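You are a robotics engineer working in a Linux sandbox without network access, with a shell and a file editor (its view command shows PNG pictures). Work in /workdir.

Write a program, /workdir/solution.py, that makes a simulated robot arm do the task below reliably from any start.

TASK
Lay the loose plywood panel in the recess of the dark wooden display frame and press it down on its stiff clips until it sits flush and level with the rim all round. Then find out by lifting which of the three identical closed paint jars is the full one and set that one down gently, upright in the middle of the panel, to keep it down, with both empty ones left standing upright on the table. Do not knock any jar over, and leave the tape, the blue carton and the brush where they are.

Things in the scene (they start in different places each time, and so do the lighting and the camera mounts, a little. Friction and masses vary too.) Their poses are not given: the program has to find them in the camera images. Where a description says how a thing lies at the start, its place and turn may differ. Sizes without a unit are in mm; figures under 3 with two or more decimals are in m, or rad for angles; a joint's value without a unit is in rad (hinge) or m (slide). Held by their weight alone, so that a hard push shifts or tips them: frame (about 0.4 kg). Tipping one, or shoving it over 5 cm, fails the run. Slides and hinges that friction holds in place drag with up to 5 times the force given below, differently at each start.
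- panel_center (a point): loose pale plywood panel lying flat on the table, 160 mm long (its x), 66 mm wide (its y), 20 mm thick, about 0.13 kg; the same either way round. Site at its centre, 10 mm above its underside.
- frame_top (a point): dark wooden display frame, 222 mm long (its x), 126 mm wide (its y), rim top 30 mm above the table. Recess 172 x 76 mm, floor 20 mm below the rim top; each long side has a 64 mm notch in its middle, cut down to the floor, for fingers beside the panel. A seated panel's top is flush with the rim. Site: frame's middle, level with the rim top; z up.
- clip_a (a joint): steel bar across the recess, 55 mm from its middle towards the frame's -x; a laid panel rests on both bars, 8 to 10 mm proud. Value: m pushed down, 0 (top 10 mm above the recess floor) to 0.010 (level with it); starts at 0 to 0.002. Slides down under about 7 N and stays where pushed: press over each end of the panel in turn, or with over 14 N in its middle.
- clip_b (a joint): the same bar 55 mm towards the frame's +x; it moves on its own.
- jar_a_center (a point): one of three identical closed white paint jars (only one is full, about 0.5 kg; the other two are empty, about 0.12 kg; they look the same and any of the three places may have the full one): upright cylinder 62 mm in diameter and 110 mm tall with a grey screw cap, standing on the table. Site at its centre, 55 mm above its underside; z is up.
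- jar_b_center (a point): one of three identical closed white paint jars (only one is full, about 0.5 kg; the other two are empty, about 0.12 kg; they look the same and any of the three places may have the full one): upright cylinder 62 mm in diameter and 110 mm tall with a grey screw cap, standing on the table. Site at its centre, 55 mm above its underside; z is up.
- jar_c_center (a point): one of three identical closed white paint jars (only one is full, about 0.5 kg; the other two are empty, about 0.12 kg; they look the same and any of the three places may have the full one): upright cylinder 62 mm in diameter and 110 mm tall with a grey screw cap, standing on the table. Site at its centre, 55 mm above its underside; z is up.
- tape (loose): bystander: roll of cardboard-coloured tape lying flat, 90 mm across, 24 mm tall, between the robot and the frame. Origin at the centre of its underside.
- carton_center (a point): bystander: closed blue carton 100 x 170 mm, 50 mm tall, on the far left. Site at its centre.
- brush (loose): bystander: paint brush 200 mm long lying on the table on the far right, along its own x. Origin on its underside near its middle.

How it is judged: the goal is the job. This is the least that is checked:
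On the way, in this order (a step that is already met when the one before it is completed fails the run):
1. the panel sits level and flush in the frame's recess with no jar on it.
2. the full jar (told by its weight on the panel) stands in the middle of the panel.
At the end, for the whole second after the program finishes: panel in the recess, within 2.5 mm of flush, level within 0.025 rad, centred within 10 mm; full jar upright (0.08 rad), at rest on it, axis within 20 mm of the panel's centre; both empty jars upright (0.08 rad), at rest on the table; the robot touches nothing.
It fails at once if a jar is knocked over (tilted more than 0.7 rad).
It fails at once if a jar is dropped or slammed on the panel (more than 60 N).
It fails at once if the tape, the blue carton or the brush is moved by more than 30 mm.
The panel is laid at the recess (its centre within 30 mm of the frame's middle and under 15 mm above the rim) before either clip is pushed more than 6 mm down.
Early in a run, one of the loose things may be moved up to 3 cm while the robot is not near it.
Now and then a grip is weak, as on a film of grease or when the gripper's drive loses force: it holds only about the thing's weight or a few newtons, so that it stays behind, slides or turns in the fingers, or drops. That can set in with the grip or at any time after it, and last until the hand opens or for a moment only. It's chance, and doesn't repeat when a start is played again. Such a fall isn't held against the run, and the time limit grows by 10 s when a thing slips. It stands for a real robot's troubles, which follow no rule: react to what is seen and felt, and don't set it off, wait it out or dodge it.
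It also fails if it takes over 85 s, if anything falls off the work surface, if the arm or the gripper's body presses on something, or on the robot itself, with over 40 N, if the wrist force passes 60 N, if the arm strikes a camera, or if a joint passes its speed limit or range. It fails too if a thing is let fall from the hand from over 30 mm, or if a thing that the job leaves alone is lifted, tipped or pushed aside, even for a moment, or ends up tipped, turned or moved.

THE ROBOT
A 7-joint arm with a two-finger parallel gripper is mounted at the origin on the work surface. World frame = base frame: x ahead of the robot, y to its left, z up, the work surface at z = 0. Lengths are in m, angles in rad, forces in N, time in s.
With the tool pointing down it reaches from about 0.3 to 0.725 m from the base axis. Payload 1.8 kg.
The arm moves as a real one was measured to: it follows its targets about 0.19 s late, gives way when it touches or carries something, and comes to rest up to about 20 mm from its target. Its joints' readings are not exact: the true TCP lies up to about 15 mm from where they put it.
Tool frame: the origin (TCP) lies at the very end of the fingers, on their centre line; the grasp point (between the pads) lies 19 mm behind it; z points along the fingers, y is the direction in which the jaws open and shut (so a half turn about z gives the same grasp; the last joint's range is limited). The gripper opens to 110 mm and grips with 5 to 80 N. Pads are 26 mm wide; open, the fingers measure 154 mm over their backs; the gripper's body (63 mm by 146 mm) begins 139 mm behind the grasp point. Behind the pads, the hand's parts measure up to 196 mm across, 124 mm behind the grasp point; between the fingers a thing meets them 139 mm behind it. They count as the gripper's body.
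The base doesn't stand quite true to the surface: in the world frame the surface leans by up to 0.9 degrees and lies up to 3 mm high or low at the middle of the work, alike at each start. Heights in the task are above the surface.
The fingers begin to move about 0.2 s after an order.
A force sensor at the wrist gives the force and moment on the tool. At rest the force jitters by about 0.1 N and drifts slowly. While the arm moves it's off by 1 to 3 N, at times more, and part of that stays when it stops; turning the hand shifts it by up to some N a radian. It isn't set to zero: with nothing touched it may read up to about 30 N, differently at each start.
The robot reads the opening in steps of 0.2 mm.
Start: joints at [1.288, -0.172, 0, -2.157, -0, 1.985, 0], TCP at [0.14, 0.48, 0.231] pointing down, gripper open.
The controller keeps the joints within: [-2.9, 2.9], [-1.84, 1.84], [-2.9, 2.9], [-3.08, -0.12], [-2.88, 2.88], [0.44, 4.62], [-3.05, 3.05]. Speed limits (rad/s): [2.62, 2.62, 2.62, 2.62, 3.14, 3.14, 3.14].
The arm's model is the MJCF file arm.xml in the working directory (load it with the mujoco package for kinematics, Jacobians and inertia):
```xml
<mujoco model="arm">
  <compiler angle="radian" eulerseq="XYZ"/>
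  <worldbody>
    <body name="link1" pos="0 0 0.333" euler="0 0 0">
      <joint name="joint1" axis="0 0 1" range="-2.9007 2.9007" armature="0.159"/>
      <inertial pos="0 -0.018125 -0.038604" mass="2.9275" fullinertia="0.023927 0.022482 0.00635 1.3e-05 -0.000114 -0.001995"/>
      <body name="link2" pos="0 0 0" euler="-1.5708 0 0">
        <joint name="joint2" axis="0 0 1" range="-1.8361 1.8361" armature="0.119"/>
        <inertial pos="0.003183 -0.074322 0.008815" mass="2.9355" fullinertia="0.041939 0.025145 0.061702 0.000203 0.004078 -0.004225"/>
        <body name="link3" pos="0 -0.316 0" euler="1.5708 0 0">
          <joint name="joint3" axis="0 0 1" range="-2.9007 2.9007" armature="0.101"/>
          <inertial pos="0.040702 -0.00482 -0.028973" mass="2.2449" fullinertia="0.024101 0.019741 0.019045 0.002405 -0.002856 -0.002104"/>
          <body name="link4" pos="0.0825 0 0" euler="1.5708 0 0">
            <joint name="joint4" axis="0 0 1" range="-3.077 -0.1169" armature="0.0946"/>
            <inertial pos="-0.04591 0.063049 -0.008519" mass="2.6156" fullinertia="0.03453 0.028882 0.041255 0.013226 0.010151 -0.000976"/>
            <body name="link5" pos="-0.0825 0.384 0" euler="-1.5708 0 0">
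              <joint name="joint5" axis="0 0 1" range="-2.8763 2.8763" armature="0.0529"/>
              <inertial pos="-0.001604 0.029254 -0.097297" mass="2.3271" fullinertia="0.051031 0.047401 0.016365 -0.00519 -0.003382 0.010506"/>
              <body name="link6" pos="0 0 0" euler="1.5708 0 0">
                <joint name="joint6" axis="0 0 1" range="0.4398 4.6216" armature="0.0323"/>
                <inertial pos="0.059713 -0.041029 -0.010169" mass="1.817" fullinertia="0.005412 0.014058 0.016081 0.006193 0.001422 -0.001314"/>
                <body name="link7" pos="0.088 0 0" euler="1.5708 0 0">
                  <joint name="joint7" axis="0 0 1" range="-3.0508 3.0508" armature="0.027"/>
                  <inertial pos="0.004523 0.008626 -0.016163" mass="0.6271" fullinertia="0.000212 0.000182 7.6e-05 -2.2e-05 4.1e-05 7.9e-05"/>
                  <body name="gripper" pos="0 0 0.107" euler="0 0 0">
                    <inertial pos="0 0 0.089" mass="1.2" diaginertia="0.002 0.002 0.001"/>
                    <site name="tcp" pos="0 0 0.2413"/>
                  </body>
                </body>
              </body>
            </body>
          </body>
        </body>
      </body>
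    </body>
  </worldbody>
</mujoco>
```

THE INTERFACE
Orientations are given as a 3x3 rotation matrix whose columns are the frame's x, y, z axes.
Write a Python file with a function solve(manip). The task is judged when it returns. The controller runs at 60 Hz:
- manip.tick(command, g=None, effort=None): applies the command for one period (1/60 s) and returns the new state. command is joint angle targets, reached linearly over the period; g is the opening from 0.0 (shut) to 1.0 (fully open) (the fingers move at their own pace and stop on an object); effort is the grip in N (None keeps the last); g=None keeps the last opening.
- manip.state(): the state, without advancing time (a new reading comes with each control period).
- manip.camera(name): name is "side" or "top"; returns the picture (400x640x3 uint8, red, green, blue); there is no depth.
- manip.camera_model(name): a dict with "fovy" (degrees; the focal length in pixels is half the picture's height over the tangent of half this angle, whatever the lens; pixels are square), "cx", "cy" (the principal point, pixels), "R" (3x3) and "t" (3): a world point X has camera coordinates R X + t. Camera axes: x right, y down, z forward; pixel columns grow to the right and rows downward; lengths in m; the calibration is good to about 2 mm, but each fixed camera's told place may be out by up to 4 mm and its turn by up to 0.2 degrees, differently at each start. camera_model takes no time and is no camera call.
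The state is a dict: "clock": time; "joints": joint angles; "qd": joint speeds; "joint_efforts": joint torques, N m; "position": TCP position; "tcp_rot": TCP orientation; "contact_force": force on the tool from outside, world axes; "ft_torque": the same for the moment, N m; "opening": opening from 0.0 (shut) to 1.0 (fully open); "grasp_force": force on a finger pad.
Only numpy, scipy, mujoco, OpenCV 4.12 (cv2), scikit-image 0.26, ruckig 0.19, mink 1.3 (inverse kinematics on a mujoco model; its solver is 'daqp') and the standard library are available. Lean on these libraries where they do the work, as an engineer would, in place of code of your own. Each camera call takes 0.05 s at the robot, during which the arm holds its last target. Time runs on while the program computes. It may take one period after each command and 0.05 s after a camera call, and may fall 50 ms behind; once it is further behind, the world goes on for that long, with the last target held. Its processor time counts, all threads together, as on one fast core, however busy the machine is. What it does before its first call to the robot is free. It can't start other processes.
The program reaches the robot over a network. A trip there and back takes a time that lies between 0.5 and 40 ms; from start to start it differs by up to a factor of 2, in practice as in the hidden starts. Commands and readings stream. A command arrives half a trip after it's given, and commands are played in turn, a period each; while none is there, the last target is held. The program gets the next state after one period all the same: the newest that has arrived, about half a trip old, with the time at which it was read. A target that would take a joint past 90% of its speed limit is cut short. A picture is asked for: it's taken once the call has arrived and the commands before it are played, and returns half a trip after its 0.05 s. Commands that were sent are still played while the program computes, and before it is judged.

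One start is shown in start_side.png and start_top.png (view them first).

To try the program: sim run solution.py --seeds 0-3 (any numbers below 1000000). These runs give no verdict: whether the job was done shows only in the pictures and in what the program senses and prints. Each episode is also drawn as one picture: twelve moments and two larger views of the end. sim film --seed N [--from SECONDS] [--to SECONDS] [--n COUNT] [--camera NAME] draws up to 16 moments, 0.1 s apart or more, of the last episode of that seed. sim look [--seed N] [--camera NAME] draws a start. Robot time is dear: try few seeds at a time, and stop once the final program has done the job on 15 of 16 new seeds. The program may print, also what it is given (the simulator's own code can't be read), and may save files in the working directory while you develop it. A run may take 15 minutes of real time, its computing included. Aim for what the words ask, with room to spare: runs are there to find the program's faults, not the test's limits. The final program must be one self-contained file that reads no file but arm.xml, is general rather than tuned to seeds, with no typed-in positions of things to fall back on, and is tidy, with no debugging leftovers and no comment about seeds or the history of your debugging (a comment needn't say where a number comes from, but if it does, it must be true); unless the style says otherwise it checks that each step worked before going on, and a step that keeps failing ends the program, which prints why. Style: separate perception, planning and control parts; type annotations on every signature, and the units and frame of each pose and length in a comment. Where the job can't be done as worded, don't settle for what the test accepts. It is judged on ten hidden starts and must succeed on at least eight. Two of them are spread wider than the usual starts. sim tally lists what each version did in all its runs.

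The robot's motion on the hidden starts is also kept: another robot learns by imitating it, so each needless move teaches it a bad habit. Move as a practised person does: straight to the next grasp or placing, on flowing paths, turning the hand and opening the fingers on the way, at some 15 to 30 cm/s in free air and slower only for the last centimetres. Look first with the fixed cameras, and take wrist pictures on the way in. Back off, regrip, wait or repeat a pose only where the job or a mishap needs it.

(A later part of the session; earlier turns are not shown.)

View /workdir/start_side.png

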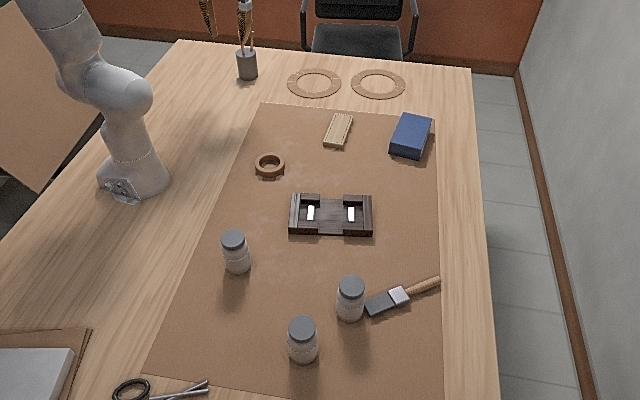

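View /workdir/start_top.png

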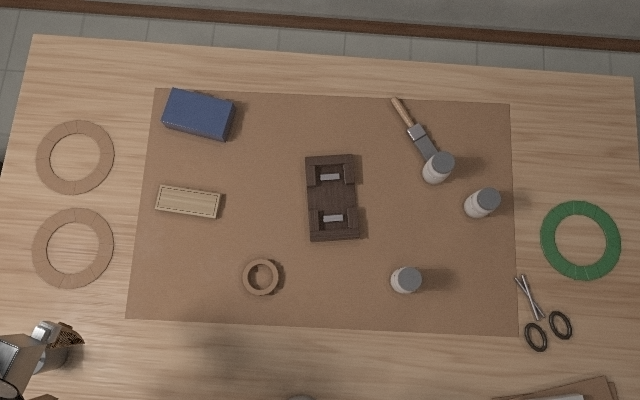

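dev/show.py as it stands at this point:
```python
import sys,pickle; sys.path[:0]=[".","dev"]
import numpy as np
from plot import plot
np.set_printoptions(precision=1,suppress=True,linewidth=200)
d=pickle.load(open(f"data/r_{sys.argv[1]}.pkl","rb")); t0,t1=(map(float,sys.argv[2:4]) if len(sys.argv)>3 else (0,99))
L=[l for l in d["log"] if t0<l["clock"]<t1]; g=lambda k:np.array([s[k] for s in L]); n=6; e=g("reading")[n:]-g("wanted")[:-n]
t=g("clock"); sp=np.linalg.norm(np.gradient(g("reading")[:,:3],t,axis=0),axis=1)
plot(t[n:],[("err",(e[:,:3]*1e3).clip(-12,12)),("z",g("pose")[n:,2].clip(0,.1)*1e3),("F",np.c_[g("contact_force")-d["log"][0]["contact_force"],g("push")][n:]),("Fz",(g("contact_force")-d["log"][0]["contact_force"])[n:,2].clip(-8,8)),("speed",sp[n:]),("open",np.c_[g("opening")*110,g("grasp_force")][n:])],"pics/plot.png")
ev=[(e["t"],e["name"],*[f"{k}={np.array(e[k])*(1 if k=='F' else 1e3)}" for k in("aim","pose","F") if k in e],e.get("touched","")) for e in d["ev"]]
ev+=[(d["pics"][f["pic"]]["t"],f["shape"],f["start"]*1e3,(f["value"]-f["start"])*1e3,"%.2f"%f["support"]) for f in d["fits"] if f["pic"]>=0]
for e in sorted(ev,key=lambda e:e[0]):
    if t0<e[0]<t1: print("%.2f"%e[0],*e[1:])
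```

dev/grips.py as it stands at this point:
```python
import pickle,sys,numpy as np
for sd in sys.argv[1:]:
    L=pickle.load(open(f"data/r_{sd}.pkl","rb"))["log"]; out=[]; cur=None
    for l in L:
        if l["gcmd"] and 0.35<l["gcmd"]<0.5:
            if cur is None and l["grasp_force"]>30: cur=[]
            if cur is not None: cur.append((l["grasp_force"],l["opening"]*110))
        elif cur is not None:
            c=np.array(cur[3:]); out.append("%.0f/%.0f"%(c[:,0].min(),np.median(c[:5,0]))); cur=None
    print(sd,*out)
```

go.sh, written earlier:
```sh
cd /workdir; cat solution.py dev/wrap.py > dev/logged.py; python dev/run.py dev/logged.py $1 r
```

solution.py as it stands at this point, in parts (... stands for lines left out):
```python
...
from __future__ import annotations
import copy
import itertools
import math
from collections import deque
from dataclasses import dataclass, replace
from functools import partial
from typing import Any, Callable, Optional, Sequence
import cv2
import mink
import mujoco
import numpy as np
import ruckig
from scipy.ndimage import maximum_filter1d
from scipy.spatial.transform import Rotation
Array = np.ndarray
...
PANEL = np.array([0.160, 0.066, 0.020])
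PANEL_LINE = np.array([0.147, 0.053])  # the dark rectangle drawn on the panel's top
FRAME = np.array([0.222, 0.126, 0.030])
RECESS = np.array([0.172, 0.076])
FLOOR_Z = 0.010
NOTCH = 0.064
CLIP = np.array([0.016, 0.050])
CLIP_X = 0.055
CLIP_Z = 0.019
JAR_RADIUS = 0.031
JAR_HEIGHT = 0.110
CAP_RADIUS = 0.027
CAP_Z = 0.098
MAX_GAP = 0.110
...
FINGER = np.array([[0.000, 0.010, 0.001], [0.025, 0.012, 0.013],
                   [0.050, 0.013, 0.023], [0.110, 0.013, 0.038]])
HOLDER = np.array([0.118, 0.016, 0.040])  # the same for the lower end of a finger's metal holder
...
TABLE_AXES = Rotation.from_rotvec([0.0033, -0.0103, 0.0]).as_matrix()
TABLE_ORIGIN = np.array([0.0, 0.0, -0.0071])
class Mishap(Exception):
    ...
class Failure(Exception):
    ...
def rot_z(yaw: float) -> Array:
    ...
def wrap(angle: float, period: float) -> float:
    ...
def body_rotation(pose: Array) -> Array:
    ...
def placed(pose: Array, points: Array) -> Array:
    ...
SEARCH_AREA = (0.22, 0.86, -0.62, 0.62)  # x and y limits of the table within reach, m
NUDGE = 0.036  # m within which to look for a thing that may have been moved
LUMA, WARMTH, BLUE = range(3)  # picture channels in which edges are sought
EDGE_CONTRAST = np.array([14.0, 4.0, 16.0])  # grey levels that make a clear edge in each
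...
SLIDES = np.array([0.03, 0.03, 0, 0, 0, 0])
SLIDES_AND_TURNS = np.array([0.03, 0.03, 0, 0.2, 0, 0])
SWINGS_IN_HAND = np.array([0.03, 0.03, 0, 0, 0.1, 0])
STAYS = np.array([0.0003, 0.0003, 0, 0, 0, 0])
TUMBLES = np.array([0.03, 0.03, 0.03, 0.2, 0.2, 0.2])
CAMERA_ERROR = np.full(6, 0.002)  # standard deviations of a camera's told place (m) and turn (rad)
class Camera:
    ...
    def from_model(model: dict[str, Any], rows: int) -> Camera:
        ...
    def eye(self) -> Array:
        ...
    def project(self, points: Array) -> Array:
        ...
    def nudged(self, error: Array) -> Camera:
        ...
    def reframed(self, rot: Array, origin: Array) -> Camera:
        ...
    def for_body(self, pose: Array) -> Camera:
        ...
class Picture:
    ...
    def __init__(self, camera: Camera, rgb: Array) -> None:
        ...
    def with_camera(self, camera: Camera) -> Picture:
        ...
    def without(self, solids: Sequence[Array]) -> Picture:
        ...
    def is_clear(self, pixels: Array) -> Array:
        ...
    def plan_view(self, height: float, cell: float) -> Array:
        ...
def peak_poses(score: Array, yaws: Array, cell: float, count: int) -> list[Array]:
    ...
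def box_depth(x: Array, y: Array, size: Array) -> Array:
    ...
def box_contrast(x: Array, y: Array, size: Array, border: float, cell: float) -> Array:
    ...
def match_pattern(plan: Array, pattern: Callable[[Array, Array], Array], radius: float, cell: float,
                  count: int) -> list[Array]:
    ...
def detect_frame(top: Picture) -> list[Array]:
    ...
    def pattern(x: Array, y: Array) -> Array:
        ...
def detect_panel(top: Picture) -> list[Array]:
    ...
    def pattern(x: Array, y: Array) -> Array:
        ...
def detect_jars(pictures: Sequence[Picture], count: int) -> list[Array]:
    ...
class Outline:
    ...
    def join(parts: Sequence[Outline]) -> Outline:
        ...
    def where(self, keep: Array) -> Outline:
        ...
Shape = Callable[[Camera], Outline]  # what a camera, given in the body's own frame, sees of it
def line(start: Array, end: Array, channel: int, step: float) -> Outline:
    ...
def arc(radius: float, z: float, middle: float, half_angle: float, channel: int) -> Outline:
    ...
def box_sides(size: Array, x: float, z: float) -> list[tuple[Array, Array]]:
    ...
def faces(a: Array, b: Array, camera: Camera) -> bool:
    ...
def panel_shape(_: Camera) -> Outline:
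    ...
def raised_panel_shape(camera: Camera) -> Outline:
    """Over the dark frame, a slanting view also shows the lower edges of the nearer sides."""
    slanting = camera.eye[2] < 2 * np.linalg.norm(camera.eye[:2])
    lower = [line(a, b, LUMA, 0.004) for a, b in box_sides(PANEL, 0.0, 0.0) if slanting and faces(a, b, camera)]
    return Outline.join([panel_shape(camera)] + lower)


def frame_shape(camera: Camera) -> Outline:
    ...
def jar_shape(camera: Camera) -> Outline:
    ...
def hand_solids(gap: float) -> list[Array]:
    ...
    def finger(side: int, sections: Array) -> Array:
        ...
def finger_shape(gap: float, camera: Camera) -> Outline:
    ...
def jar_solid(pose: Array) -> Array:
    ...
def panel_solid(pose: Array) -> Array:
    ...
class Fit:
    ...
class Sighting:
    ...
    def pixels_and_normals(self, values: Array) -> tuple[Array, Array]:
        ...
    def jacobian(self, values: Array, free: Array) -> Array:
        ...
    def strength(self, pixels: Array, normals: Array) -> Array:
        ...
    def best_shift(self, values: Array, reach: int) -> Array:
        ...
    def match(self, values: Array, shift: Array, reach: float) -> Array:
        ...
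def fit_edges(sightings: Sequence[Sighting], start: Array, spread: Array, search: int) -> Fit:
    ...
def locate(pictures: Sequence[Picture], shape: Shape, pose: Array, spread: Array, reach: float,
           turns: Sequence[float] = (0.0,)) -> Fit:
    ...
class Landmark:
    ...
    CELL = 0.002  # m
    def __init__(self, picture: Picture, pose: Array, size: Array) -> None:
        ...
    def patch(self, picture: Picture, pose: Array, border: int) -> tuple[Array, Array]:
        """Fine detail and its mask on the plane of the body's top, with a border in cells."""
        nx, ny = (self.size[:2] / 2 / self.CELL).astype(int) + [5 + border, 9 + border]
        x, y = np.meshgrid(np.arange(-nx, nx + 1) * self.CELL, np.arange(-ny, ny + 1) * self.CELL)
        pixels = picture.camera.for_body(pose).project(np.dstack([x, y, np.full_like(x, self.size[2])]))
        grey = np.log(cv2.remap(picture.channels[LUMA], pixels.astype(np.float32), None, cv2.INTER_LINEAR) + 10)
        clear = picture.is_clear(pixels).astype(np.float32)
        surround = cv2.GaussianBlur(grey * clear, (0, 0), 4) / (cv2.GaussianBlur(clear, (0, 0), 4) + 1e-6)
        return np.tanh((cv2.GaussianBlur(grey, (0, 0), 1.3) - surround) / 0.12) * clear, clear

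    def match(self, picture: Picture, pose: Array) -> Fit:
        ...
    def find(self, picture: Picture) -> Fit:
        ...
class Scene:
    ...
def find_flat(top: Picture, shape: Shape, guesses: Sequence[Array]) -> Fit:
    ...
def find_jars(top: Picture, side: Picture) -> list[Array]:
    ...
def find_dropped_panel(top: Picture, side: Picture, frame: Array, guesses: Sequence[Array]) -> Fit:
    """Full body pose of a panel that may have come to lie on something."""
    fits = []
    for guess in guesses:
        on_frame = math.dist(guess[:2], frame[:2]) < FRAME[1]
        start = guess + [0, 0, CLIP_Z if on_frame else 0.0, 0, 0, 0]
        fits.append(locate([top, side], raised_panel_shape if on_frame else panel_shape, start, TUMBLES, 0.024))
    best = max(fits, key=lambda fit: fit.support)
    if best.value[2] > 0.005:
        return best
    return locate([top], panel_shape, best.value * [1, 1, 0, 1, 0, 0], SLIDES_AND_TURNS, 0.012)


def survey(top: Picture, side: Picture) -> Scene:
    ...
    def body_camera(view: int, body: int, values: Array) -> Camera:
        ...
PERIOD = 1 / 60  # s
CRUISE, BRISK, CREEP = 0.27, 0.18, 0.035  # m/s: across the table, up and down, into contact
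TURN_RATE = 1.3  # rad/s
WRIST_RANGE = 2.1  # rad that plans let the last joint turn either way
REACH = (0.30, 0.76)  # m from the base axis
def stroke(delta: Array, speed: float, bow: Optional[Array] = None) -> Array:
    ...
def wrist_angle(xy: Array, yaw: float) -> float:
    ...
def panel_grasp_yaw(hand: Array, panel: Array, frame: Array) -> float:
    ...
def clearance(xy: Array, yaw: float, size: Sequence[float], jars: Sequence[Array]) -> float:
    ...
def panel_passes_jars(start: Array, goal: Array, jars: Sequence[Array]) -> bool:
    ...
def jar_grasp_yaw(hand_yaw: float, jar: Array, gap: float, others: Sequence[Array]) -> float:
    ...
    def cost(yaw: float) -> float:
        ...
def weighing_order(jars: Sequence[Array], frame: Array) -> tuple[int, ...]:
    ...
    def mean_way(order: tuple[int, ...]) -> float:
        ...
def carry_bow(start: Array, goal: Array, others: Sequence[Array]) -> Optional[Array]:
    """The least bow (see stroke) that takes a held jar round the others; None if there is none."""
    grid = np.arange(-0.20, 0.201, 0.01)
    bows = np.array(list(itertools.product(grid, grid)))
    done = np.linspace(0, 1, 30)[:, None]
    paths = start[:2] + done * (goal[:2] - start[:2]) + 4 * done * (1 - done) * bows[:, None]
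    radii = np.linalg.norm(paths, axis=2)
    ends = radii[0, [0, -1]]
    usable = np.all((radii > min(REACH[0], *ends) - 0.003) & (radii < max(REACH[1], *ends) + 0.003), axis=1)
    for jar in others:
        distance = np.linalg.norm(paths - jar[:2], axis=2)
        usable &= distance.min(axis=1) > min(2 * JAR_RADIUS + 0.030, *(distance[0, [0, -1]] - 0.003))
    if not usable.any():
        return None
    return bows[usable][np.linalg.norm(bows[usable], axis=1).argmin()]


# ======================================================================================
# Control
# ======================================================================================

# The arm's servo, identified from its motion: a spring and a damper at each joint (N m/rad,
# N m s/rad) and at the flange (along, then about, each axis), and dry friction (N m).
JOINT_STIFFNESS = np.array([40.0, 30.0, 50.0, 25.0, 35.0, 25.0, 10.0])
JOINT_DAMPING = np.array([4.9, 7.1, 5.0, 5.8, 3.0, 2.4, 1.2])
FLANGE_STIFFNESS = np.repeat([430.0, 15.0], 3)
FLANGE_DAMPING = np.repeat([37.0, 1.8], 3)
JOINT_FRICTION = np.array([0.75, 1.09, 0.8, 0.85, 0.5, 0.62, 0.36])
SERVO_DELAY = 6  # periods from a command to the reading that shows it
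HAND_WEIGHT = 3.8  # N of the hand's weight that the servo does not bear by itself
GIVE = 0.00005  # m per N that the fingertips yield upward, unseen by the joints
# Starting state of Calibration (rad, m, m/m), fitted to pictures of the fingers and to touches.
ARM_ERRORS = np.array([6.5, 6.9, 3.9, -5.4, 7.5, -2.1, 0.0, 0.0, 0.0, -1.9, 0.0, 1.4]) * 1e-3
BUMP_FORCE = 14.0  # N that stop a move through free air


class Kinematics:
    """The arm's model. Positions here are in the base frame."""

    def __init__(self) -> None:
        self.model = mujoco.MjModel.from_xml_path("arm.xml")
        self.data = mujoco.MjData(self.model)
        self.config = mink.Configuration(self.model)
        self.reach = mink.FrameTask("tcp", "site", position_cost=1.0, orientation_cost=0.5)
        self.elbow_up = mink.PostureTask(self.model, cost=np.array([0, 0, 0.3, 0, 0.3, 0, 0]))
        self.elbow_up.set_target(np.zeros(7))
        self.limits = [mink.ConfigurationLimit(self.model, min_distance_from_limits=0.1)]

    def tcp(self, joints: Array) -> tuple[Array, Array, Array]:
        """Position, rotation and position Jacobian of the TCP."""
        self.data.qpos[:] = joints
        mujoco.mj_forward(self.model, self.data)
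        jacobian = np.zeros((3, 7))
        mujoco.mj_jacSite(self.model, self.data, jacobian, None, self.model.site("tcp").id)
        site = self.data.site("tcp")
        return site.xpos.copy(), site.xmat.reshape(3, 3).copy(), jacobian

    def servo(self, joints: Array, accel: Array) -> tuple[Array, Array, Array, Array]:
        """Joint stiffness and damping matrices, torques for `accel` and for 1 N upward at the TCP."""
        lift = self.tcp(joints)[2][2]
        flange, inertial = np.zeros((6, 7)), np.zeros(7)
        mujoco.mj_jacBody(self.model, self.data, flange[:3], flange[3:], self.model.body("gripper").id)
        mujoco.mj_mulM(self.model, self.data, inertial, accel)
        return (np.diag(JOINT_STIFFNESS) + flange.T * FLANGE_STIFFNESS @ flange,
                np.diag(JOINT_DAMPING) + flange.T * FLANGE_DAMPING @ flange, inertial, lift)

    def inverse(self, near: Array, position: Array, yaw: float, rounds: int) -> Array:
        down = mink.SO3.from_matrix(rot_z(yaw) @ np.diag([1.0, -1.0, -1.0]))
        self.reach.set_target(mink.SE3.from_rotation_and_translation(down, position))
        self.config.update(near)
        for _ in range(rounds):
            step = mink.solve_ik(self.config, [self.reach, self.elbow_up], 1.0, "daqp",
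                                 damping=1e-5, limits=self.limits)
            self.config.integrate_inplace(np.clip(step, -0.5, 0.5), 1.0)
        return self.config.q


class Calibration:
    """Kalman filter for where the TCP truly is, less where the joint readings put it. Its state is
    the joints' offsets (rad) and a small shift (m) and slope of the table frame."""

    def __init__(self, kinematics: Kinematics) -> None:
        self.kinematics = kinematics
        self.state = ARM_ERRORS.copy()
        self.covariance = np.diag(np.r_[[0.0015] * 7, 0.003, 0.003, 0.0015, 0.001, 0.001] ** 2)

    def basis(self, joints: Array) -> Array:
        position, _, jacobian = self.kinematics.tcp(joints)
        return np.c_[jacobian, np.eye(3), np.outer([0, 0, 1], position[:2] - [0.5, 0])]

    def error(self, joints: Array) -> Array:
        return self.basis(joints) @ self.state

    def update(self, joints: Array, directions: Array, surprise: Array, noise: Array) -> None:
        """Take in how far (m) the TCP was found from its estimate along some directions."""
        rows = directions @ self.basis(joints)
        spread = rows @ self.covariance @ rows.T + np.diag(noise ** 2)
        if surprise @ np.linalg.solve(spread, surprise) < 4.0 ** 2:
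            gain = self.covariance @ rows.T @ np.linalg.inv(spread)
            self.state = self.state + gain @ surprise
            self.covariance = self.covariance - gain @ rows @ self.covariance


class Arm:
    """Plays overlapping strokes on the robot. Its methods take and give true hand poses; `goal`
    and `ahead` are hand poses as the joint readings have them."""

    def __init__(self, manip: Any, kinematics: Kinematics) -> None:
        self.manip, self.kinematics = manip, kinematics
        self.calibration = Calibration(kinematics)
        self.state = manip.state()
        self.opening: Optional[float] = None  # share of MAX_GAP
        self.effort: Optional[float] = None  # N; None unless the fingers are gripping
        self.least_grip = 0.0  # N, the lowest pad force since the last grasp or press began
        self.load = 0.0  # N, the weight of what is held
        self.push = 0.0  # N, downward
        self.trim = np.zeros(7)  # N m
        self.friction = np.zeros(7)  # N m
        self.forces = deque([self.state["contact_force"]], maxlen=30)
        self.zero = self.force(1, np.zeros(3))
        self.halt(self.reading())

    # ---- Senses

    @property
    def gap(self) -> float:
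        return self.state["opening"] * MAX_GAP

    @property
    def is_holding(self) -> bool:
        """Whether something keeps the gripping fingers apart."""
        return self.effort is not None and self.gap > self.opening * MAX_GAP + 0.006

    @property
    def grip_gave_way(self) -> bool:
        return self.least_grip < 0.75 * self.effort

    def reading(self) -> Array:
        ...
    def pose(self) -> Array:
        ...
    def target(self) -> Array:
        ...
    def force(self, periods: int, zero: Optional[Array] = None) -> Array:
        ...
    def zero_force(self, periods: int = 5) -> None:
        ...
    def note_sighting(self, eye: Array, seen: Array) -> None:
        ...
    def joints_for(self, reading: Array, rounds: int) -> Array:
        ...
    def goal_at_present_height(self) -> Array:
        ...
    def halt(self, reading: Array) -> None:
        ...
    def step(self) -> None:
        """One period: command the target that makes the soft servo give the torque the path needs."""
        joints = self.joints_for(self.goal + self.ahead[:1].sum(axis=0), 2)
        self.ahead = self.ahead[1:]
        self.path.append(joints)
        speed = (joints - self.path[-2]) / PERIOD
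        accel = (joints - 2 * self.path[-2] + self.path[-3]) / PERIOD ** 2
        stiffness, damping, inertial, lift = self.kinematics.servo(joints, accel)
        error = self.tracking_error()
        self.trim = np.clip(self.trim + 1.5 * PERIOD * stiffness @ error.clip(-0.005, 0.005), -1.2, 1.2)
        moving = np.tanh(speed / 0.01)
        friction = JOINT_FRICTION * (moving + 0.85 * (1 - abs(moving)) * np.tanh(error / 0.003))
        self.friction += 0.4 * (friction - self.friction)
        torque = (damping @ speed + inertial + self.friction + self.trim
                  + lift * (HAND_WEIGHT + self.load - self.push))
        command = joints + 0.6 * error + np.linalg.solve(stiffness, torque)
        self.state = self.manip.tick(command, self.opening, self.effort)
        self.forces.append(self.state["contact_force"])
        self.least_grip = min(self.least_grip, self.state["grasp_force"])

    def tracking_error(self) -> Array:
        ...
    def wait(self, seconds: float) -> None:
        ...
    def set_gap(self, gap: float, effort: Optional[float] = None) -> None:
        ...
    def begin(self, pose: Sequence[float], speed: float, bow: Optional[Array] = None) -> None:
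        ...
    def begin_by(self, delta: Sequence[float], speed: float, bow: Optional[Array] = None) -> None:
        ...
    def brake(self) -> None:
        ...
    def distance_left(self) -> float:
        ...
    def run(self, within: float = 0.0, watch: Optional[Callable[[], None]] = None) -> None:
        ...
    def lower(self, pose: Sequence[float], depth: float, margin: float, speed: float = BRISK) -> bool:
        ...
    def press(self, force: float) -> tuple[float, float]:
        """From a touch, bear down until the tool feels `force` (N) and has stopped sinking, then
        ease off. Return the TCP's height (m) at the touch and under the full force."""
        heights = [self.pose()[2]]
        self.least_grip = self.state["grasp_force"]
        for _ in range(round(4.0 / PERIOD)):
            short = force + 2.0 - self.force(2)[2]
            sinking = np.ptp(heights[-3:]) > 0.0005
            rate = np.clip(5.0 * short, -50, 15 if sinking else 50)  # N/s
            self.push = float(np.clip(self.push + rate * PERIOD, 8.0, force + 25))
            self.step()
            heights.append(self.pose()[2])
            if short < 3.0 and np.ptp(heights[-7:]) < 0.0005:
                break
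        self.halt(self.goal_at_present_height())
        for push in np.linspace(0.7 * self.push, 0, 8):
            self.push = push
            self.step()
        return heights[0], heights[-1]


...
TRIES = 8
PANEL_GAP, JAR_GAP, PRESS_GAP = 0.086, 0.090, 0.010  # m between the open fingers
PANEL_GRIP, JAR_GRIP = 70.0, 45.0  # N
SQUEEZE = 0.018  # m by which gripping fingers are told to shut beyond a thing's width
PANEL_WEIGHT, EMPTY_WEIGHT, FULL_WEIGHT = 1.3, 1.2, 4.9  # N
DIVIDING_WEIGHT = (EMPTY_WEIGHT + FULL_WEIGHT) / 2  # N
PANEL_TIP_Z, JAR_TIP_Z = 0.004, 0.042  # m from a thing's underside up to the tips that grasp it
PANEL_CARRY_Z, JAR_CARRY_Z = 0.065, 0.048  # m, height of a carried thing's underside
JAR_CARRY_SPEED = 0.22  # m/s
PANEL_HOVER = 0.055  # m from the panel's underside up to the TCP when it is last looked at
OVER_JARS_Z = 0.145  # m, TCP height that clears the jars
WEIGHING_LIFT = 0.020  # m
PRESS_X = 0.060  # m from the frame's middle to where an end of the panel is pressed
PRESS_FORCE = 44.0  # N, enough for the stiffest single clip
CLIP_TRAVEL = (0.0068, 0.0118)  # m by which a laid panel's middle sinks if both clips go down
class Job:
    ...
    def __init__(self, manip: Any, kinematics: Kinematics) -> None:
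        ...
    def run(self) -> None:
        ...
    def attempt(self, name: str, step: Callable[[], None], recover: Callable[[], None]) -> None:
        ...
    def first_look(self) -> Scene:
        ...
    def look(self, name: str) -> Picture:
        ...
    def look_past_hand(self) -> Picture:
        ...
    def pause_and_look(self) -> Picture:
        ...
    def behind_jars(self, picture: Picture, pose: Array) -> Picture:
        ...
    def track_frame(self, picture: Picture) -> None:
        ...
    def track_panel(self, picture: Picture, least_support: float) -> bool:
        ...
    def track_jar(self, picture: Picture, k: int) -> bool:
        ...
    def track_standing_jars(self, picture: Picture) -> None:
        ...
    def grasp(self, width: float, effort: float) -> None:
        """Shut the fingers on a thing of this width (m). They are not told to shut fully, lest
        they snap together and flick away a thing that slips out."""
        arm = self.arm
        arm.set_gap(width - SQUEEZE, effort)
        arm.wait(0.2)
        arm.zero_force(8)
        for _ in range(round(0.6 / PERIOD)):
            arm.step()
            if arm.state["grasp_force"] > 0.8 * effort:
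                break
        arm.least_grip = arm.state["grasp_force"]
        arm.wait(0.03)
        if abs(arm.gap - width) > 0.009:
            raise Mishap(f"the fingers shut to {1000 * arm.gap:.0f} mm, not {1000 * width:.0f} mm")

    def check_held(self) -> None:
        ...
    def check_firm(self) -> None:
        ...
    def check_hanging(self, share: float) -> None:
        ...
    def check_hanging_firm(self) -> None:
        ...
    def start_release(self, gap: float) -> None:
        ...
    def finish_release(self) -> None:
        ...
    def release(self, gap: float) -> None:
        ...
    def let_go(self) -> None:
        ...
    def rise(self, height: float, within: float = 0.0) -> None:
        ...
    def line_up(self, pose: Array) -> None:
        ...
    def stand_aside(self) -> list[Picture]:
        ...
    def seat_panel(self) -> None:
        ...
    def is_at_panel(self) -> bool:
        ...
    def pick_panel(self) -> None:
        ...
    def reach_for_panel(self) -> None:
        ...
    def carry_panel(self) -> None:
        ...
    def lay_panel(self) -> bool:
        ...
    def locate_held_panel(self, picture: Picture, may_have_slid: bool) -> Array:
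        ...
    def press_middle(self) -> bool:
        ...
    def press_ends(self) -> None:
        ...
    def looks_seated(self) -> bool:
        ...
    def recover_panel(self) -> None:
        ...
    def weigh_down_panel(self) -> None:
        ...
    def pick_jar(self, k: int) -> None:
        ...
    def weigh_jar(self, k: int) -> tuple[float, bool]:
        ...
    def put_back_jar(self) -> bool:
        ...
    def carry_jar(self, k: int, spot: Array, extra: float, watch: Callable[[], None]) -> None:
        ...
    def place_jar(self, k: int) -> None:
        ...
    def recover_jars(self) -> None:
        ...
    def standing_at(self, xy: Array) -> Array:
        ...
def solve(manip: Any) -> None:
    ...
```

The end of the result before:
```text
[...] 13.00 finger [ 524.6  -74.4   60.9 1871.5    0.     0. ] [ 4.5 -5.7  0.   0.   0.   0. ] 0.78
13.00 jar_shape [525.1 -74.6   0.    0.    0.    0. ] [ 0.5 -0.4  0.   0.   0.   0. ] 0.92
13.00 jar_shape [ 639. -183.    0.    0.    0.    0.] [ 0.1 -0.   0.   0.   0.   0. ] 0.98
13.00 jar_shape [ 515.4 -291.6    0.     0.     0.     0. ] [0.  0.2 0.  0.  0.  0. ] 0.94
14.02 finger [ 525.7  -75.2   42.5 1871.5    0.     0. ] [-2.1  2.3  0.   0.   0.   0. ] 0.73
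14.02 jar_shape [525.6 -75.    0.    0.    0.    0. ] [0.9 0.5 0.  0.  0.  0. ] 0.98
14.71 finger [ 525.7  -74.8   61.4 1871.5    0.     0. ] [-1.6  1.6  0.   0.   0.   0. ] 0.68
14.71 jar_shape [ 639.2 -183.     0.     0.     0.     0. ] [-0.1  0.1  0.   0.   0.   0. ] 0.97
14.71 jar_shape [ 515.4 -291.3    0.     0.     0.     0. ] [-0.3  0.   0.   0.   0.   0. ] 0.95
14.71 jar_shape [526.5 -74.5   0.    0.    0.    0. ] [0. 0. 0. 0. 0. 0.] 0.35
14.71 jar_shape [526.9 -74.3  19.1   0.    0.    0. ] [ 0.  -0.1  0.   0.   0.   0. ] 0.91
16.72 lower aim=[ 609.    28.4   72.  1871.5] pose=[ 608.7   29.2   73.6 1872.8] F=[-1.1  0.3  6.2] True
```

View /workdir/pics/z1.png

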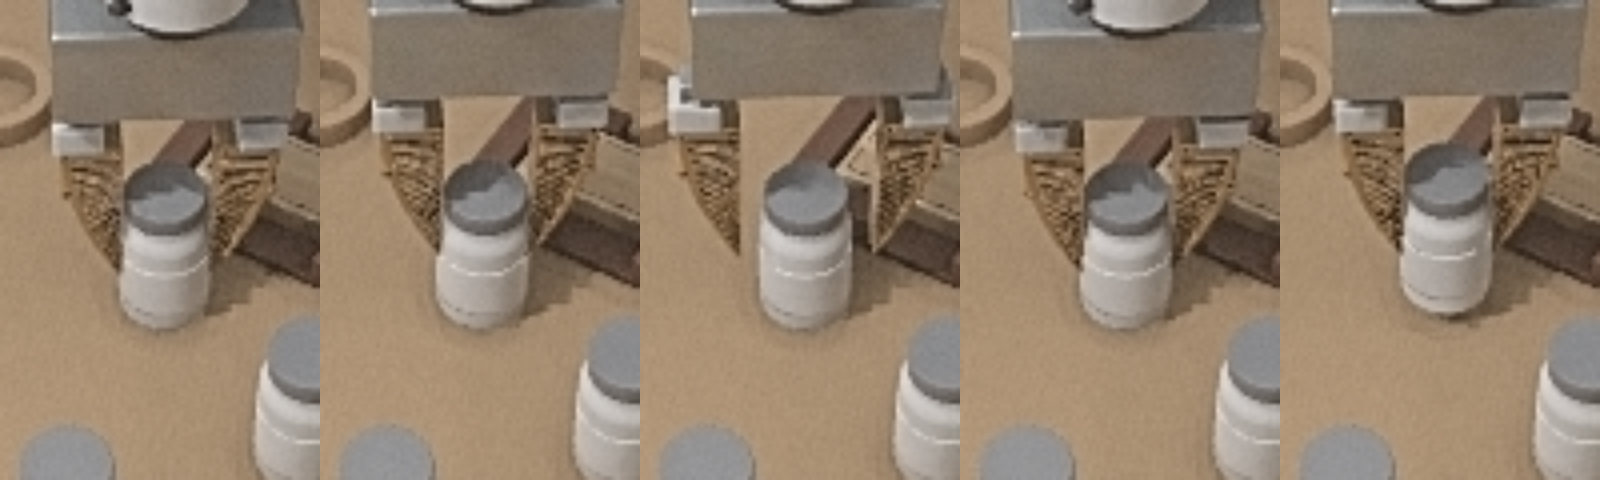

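```bash
cd /workdir && python dev/show.py 201 10.8 17.5 >/dev/null; python - <<'E'
import pickle,numpy as np
np.set_printoptions(precision=2,suppress=True,linewidth=200)
L=pickle.load(open("data/r_201.pkl","rb"))["log"]
for l in L:
    if 11.2<l["clock"]<12.7: print("%.3f z%.1f gap %.1f pad %.2f"%(l["clock"],l["pose"][2]*1e3,l["opening"]*110,l["grasp_force"]),l["contact_force"]-L[0]["contact_force"],l["ft_torque"]-L[0]["ft_torque"])
E
```

```text
11.217 z41.0 gap 78.4 pad 0.00 [ 0.05  0.41 -0.38] [-0.13  0.02 -0.01]
11.233 z41.0 gap 73.0 pad 0.00 [0.54 0.55 0.06] [-0.12 -0.   -0.01]
11.250 z41.0 gap 67.2 pad 0.00 [0.49 0.41 0.31] [-0.12 -0.04 -0.01]
11.267 z41.0 gap 61.0 pad 5.19 [ 3.04  2.23 -3.29] [ 0.56 -1.6  -0.01]
11.283 z41.0 gap 59.1 pad 44.90 [-1.13 -0.7  -1.2 ] [-0.52  0.27  0.02]
11.300 z41.0 gap 59.1 pad 44.90 [-0.04  0.33 -1.49] [-0.06  0.08 -0.01]
11.317 z41.0 gap 59.1 pad 44.91 [ 0.01 -0.12 -0.63] [-0.26 -0.05  0.  ]
11.425 z41.4 gap 59.1 pad 44.90 [-0.14  0.24 -1.04] [-0.21 -0.01 -0.01]
11.442 z41.4 gap 59.1 pad 44.90 [-0.02  0.26 -1.09] [-0.21 -0.01 -0.01]
11.458 z41.4 gap 58.3 pad 45.76 [-0.44  0.79  0.95] [-0.05 -0.13 -0.01]
11.475 z41.4 gap 58.1 pad 45.00 [0.73 0.57 0.1 ] [-0.09 -0.18 -0.  ]
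11.492 z41.4 gap 58.1 pad 44.98 [0.63 0.83 0.19] [-0.02 -0.21 -0.  ]
11.508 z41.4 gap 58.1 pad 44.99 [0.34 0.52 0.61] [-0.1  -0.19 -0.01]
11.525 z41.5 gap 58.1 pad 44.98 [ 0.42  0.69 -0.08] [-0.07 -0.21 -0.  ]
11.542 z41.5 gap 58.1 pad 44.98 [ 0.09  0.72 -1.33] [-0.05 -0.22 -0.  ]
11.558 z41.6 gap 58.1 pad 44.98 [ 0.64  0.61 -1.91] [ 0.01 -0.32 -0.01]
11.575 z41.8 gap 58.1 pad 44.99 [ 0.54  0.66 -2.73] [-0.01 -0.28 -0.  ]
11.592 z42.0 gap 58.1 pad 44.99 [ 0.78  0.71 -3.5 ] [-0.04 -0.21  0.  ]
11.608 z42.2 gap 58.1 pad 44.99 [ 0.66  0.54 -4.29] [-0.09 -0.2   0.  ]
11.625 z42.6 gap 58.1 pad 45.00 [ 1.19  0.35 -5.06] [-0.15 -0.18 -0.01]
11.642 z42.9 gap 58.1 pad 45.00 [ 0.76  0.32 -5.34] [-0.16 -0.14 -0.  ]
11.658 z43.4 gap 58.1 pad 45.00 [ 0.63  0.45 -5.94] [-0.17 -0.1  -0.  ]
11.675 z44.0 gap 58.1 pad 45.00 [ 0.76  0.06 -5.15] [-0.17 -0.07 -0.01]
11.692 z44.6 gap 58.1 pad 45.00 [ 0.54  0.34 -5.74] [-0.16 -0.05 -0.  ]
11.708 z45.4 gap 58.1 pad 45.00 [ 0.36  0.62 -5.53] [-0.14 -0.04 -0.01]
11.725 z46.3 gap 57.9 pad 45.00 [ 0.8   0.48 -5.91] [-0.13 -0.03 -0.01]
11.742 z47.3 gap 57.9 pad 45.00 [ 0.6   0.48 -5.06] [-0.14 -0.01 -0.01]
11.758 z48.3 gap 57.9 pad 45.00 [ 0.99  0.6  -4.64] [-0.16 -0.01 -0.  ]
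11.775 z49.4 gap 57.9 pad 45.00 [ 0.62  0.63 -4.42] [-0.16 -0.01 -0.01]
11.792 z50.5 gap 57.7 pad 45.00 [ 0.18  0.38 -4.23] [-0.15 -0.01 -0.01]
11.808 z51.7 gap 57.7 pad 45.00 [-0.3   0.69 -3.77] [-0.14 -0.01 -0.01]
11.825 z52.8 gap 57.7 pad 45.00 [-0.18  0.83 -3.98] [-0.15 -0.   -0.01]
11.842 z53.9 gap 57.6 pad 45.00 [-0.41  1.28 -3.66] [-0.16 -0.01 -0.01]
11.858 z54.9 gap 57.6 pad 45.00 [-0.1   1.03 -4.13] [-0.14 -0.03 -0.01]
11.875 z55.9 gap 57.4 pad 45.00 [ 0.16  1.24 -3.65] [-0.14 -0.01 -0.01]
11.892 z56.8 gap 57.4 pad 45.00 [ 0.48  0.73 -3.56] [-0.12 -0.03  0.  ]
11.908 z57.6 gap 57.4 pad 45.00 [ 0.29  0.24 -3.21] [-0.12 -0.02 -0.  ]
11.925 z58.2 gap 57.2 pad 45.00 [ 0.32  0.19 -3.94] [-0.15 -0.04 -0.01]
11.942 z58.8 gap 57.2 pad 45.00 [ 0.04  0.2  -3.95] [-0.15 -0.05 -0.01]
11.958 z59.2 gap 57.2 pad 45.00 [ 0.22  0.69 -3.77] [-0.15 -0.03 -0.01]
11.975 z59.6 gap 57.2 pad 45.01 [-0.1   0.28 -3.69] [-0.15 -0.01 -0.  ]
11.992 z59.8 gap 57.0 pad 45.00 [ 0.29  0.45 -3.9 ] [-0.14 -0.01 -0.01]
12.008 z60.0 gap 57.0 pad 45.00 [ 0.27  0.54 -4.07] [-0.16 -0.07 -0.01]
12.117 z61.1 gap 57.0 pad 45.00 [ 0.87  0.87 -4.38] [-0.16 -0.06 -0.01]
12.133 z61.2 gap 57.0 pad 45.00 [ 0.37  0.99 -4.54] [-0.15 -0.03 -0.01]
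12.150 z61.3 gap 57.0 pad 45.00 [ 0.37  1.12 -4.53] [-0.15 -0.03 -0.01]
12.167 z61.3 gap 57.0 pad 45.00 [ 0.37  0.7  -4.27] [-0.16 -0.06 -0.01]
12.183 z61.3 gap 57.0 pad 45.00 [ 0.65  0.9  -4.32] [-0.16 -0.05 -0.02]
12.200 z61.3 gap 57.0 pad 45.00 [ 0.36  0.94 -4.53] [-0.15 -0.02 -0.01]
12.217 z61.3 gap 56.8 pad 45.00 [ 0.48  0.84 -4.37] [-0.16 -0.05 -0.01]
12.233 z61.3 gap 56.8 pad 45.00 [ 0.39  1.1  -4.5 ] [-0.13 -0.05 -0.02]
12.250 z61.3 gap 56.8 pad 45.00 [ 0.3   0.94 -4.63] [-0.15 -0.04 -0.  ]
12.267 z61.3 gap 56.8 pad 45.00 [ 0.28  0.99 -4.4 ] [-0.16 -0.03 -0.01]
12.283 z61.4 gap 56.8 pad 45.00 [ 0.56  1.06 -4.3 ] [-0.15 -0.05 -0.01]
12.300 z61.3 gap 56.8 pad 45.00 [ 0.45  1.03 -4.58] [-0.15 -0.04 -0.01]
12.317 z61.3 gap 56.8 pad 45.00 [ 0.5   0.98 -4.44] [-0.15 -0.03 -0.01]
12.333 z61.3 gap 56.8 pad 45.00 [ 0.59  0.8  -4.37] [-0.15 -0.04 -0.01]
12.350 z61.3 gap 56.8 pad 45.00 [ 0.49  0.99 -4.42] [-0.14 -0.05 -0.  ]
12.367 z61.3 gap 56.8 pad 45.00 [ 0.53  1.08 -4.82] [-0.15 -0.04 -0.02]
12.383 z61.3 gap 56.8 pad 45.00 [ 0.49  1.06 -4.4 ] [-0.15 -0.04 -0.01]
12.400 z61.4 gap 56.8 pad 45.00 [ 0.5  1.  -4.4] [-0.15 -0.04 -0.01]
12.417 z61.4 gap 56.8 pad 45.00 [ 0.45  1.09 -4.43] [-0.15 -0.04 -0.01]
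12.433 z61.4 gap 56.8 pad 45.00 [ 0.34  0.79 -4.38] [-0.16 -0.04 -0.02]
12.450 z61.4 gap 56.8 pad 45.00 [ 0.52  1.   -4.57] [-0.15 -0.03 -0.01]
12.467 z61.4 gap 56.8 pad 45.00 [ 0.37  0.74 -4.45] [-0.16 -0.03 -0.  ]
12.483 z61.4 gap 56.8 pad 45.00 [ 0.33  0.8  -4.47] [-0.15 -0.02 -0.  ]
12.500 z61.4 gap 56.8 pad 45.00 [ 0.54  0.75 -4.5 ] [-0.15 -0.02 -0.01]
12.517 z61.4 gap 56.8 pad 45.00 [ 0.4   0.72 -4.47] [-0.16 -0.04 -0.01]
12.533 z61.4 gap 56.8 pad 45.00 [ 0.35  0.97 -4.51] [-0.16 -0.03 -0.01]
12.550 z61.4 gap 56.8 pad 45.00 [ 0.42  0.83 -4.42] [-0.15 -0.03 -0.01]
12.567 z61.3 gap 56.8 pad 45.00 [ 0.39  0.84 -4.08] [-0.15  0.   -0.02]
12.583 z61.3 gap 56.8 pad 45.01 [-0.43  0.8  -2.42] [-0.14  0.17 -0.01]
12.600 z61.3 gap 57.0 pad 45.02 [-1.2   0.58  0.46] [-0.13  0.45  0.  ]
12.617 z61.3 gap 57.0 pad 45.02 [-1.72  0.95  2.21] [-0.13  0.62  0.  ]
12.633 z61.4 gap 57.0 pad 45.02 [-1.73  0.96  3.19] [-0.12  0.68  0.  ]
12.650 z61.4 gap 57.0 pad 45.02 [-1.95  0.93  3.35] [-0.09  0.7   0.01]
12.667 z61.3 gap 57.0 pad 45.02 [-2.05  1.1   3.33] [-0.06  0.69 -0.  ]
12.683 z61.3 gap 57.0 pad 45.02 [-2.16  1.1   3.47] [-0.06  0.68 -0.  ]
```

```bash
cd /workdir && cat > dev/grips.py <<'E'
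import pickle,sys,glob,numpy as np
for fn in [f"data/r_{s}.pkl" for s in sys.argv[1:]] or sorted(glob.glob("data/r_*.pkl")+glob.glob("data/old/r_*.pkl")):
    L=pickle.load(open(fn,"rb"))["log"]; out=[]; cur=None
    for l in L:
        if l["gcmd"] is not None and (0.35<l["gcmd"]<0.5 or l["gcmd"]==0):
            if cur is None and l["grasp_force"]>36: cur=[]
            if cur is not None: cur.append((l["grasp_force"],l["opening"]*110,l["push"]))
        elif cur is not None:
            c=np.array(cur[2:]); n=np.argmax(c[:,2]>0) or len(c); 
            out.append("[%.0f/%.0f gap %.1f ptp %.1f%s]"%(c[:,0].min(),np.median(c[:3,0]),c[0,1],np.ptp(c[:n,1])," press %.1f"%np.ptp(c[n:,1]) if n<len(c) else "")); cur=None
    print(fn[5:-4],*out)
E
python dev/grips.py
```

```text
old/r_11 [70/70 gap 63.0 ptp 0.0 press 0.2] [45/45 gap 59.1 ptp 0.0]
old/r_4 [70/70 gap 63.2 ptp 0.0 press 0.0] [45/45 gap 59.1 ptp 0.0]
old/r_5 [70/70 gap 63.2 ptp 0.0 press 0.0] [45/45 gap 58.9 ptp 0.0] [45/45 gap 58.7 ptp 0.0] [45/45 gap 58.9 ptp 0.0]
old/r_6 [70/70 gap 63.2 ptp 0.0 press 0.0] [8/45 gap 58.9 ptp 1.7] [45/45 gap 58.3 ptp 0.0] [45/45 gap 58.1 ptp 0.0] [45/45 gap 58.3 ptp 0.0] [45/45 gap 58.1 ptp 0.0]
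old/r_7 [70/70 gap 63.2 ptp 0.0 press 0.0] [45/45 gap 59.1 ptp 0.0] [45/45 gap 59.1 ptp 0.0]
old/r_8 [70/70 gap 63.2 ptp 0.0 press 0.0] [45/45 gap 59.1 ptp 0.0] [45/45 gap 59.1 ptp 0.0]
old/r_9 [70/70 gap 63.2 ptp 0.0 press 0.0] [45/45 gap 59.1 ptp 0.0] [45/45 gap 59.1 ptp 0.0] [45/45 gap 59.1 ptp 0.2]
r_105 [70/70 gap 63.0 ptp 0.0 press 0.0] [45/45 gap 59.1 ptp 0.0] [45/45 gap 58.9 ptp 0.0]
r_108 [70/70 gap 63.0 ptp 0.0 press 0.0] [45/45 gap 59.1 ptp 0.0] [45/45 gap 58.9 ptp 0.0] [45/45 gap 59.1 ptp 0.0]
r_12 [70/70 gap 63.0 ptp 0.0 press 0.0] [45/45 gap 59.1 ptp 0.0] [37/45 gap 59.1 ptp 0.8] [45/45 gap 58.1 ptp 0.0]
r_130 [70/70 gap 63.0 ptp 0.0 press 0.2] [45/45 gap 59.1 ptp 0.0] [45/45 gap 59.1 ptp 0.0] [45/45 gap 59.1 ptp 0.2]
r_133 [70/70 gap 63.0 ptp 0.0 press 0.2] [45/45 gap 58.9 ptp 0.0] [45/45 gap 59.1 ptp 0.0] [45/45 gap 59.1 ptp 0.0]
r_135 [70/70 gap 63.0 ptp 0.0 press 0.0] [45/45 gap 58.9 ptp 0.0] [45/45 gap 59.1 ptp 0.0]
r_156 [70/70 gap 63.0 ptp 0.0 press 0.0] [45/45 gap 59.1 ptp 0.0] [45/45 gap 58.9 ptp 0.0] [18/45 gap 59.1 ptp 1.4] [45/45 gap 58.1 ptp 0.0]
r_16 [70/70 gap 63.0 ptp 0.0 press 0.0] [45/45 gap 58.9 ptp 0.2]
r_167 [70/70 gap 63.0 ptp 0.0 press 0.0] [45/45 gap 58.9 ptp 0.0]
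r_168 [70/70 gap 63.0 ptp 0.0 press 0.0] [45/45 gap 58.9 ptp 0.0]
r_17 [0/70 gap 63.0 ptp 20.7] [70/70 gap 63.0 ptp 0.0 press 0.0] [45/45 gap 59.1 ptp 0.0] [45/45 gap 59.1 ptp 0.0] [45/45 gap 59.1 ptp 0.0]
r_18 [4/70 gap 63.0 ptp 3.7] [70/70 gap 61.0 ptp 0.2 press 0.0] [0/45 gap 58.1 ptp 6.4]
r_20 [70/70 gap 63.0 ptp 0.0 press 0.0] [45/45 gap 58.9 ptp 0.0] [45/45 gap 59.1 ptp 0.0] [45/45 gap 58.9 ptp 0.0]
r_200 [70/70 gap 63.2 ptp 0.0 press 0.0] [45/45 gap 58.9 ptp 0.0] [45/45 gap 58.9 ptp 0.0]
r_201 [70/70 gap 63.2 ptp 0.0 press 0.0] [45/45 gap 59.1 ptp 2.3] [45/45 gap 58.1 ptp 0.0]
r_202 [10/70 gap 63.0 ptp 4.8 press 0.4] [45/45 gap 58.1 ptp 0.0] [10/45 gap 58.3 ptp 1.9] [45/45 gap 58.3 ptp 0.0]
r_203 [70/70 gap 63.0 ptp 0.0 press 0.0] [45/45 gap 58.9 ptp 0.0] [45/45 gap 59.1 ptp 0.0] [45/45 gap 58.9 ptp 0.0]
r_21 [0/70 gap 63.0 ptp 20.7] [7/70 gap 63.0 ptp 5.8 press 0.4] [45/45 gap 58.3 ptp 0.0] [45/45 gap 58.1 ptp 0.0] [45/45 gap 58.1 ptp 0.0]
r_22 [70/70 gap 63.0 ptp 0.0 press 0.0] [45/45 gap 58.9 ptp 0.0] [0/45 gap 58.9 ptp 20.1] [45/45 gap 58.9 ptp 0.0]
r_23 [70/70 gap 63.0 ptp 0.0] [14/45 gap 59.1 ptp 1.4] [45/45 gap 58.1 ptp 0.0] [45/45 gap 58.1 ptp 0.0]
```

```bash
cd /workdir && python - <<'E'
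s=open("solution.py").read()
def rep(a,b):
    global s
    assert s.count(a)==1,(a,s.count(a)); s=s.replace(a,b)
rep('''        self.least_grip = 0.0  # N, the lowest pad force since the last grasp or press began
''','''        self.firm_gap = self.gap  # m, when the last grasp was made or press began
        self.grip_gave_way = False  # since then
''')
rep('''    @property
    def grip_gave_way(self) -> bool:
        return self.least_grip < 0.75 * self.effort
''','''    def note_firm_grip(self) -> None:
        self.firm_gap, self.grip_gave_way = self.gap, False

    def feel_grip(self) -> None:
        """A firm grip keeps its force and its opening; a thing that slides changes one of them."""
        if self.effort is not None and (self.state["grasp_force"] < 0.75 * self.effort
                                        or abs(self.gap - self.firm_gap) > 0.0007):
            self.grip_gave_way = True
''')
rep('''        self.least_grip = min(self.least_grip, self.state["grasp_force"])
''','''        self.feel_grip()
''')
rep('''        self.least_grip = self.state["grasp_force"]
''','''        self.note_firm_grip()
''')
rep('''        arm.least_grip = arm.state["grasp_force"]
        arm.wait(0.03)
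''','''        arm.wait(0.03)
        arm.note_firm_grip()
''')
rep('''    lower = [line(a, b, LUMA, 0.004) for a, b in box_sides(PANEL, 0.0, 0.0) if slanting and faces(a, b, camera)]
''','''    lower = [line(a, b, LUMA, 0.004) for a, b in box_sides(PANEL, 0.0, 0.0)
             if slanting and faces(a, b, camera)]
''')
rep('''        grey = np.log(cv2.remap(picture.channels[LUMA], pixels.astype(np.float32), None, cv2.INTER_LINEAR) + 10)
''','''        pixels = pixels.astype(np.float32)
        grey = np.log(cv2.remap(picture.channels[LUMA], pixels, None, cv2.INTER_LINEAR) + 10)
''')
rep('''        fits.append(locate([top, side], raised_panel_shape if on_frame else panel_shape, start, TUMBLES, 0.024))
''','''        shape = raised_panel_shape if on_frame else panel_shape
        fits.append(locate([top, side], shape, start, TUMBLES, 0.024))
''')
assert "least_grip" not in s
open("solution.py","w").write(s)
E
cp solution.py dev/v6.py; bash dev/go.sh 204-207; python dev/grips.py 204 205 206 207
```

```text
seed 204: ran (17.77 s, 0.31 s of it while the program computed)
  : {'wrist_N': 42.97, 'joint_speed': 0.4}
    pressed in its middle, the panel sank 9.8 mm
    jar 3 pulls with 5.2 N
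    done: the full jar stands 1 mm from the panel's middle
seed 205: ran (19.18 s, 0.3 s of it while the program computed)
  : {'wrist_N': 44.11, 'joint_speed': 0.28}
    pressed in its middle, the panel sank 9.6 mm
    jar 3 pulls with 4.4 N
    trying to stand the full jar on the panel: the grip on the jar was too weak
    jar 3 pulls with 5.5 N
    done: the full jar stands 1 mm from the panel's middle
seed 206: ran (17.22 s, 0.3 s of it while the program computed)
  : {'wrist_N': 44.03, 'joint_speed': 0.43}
    pressed in its middle, the panel sank 9.2 mm
    jar 3 pulls with 5.0 N
    done: the full jar stands 1 mm from the panel's middle
seed 207: ran (22.1 s, 0.29 s of it while the program computed)
  : {'wrist_N': 44.12, 'joint_speed': 0.39}
    pressed in its middle, the panel sank 8.7 mm
    jar 1 pulls with 1.6 N
    jar 3 pulls with 5.8 N
    done: the full jar stands 2 mm from the panel's middle
4 run
r_204 [70/70 gap 63.0 ptp 0.0 press 0.0] [45/45 gap 58.9 ptp 0.0]
r_205 [70/70 gap 63.0 ptp 0.0 press 0.0] [45/45 gap 59.1 ptp 2.3] [45/45 gap 58.1 ptp 0.0]
r_206 [70/70 gap 63.2 ptp 0.0 press 0.0] [45/45 gap 58.9 ptp 0.0]
r_207 [70/70 gap 63.0 ptp 0.0 press 0.0] [45/45 gap 58.9 ptp 0.2] [45/45 gap 59.1 ptp 0.0]
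```

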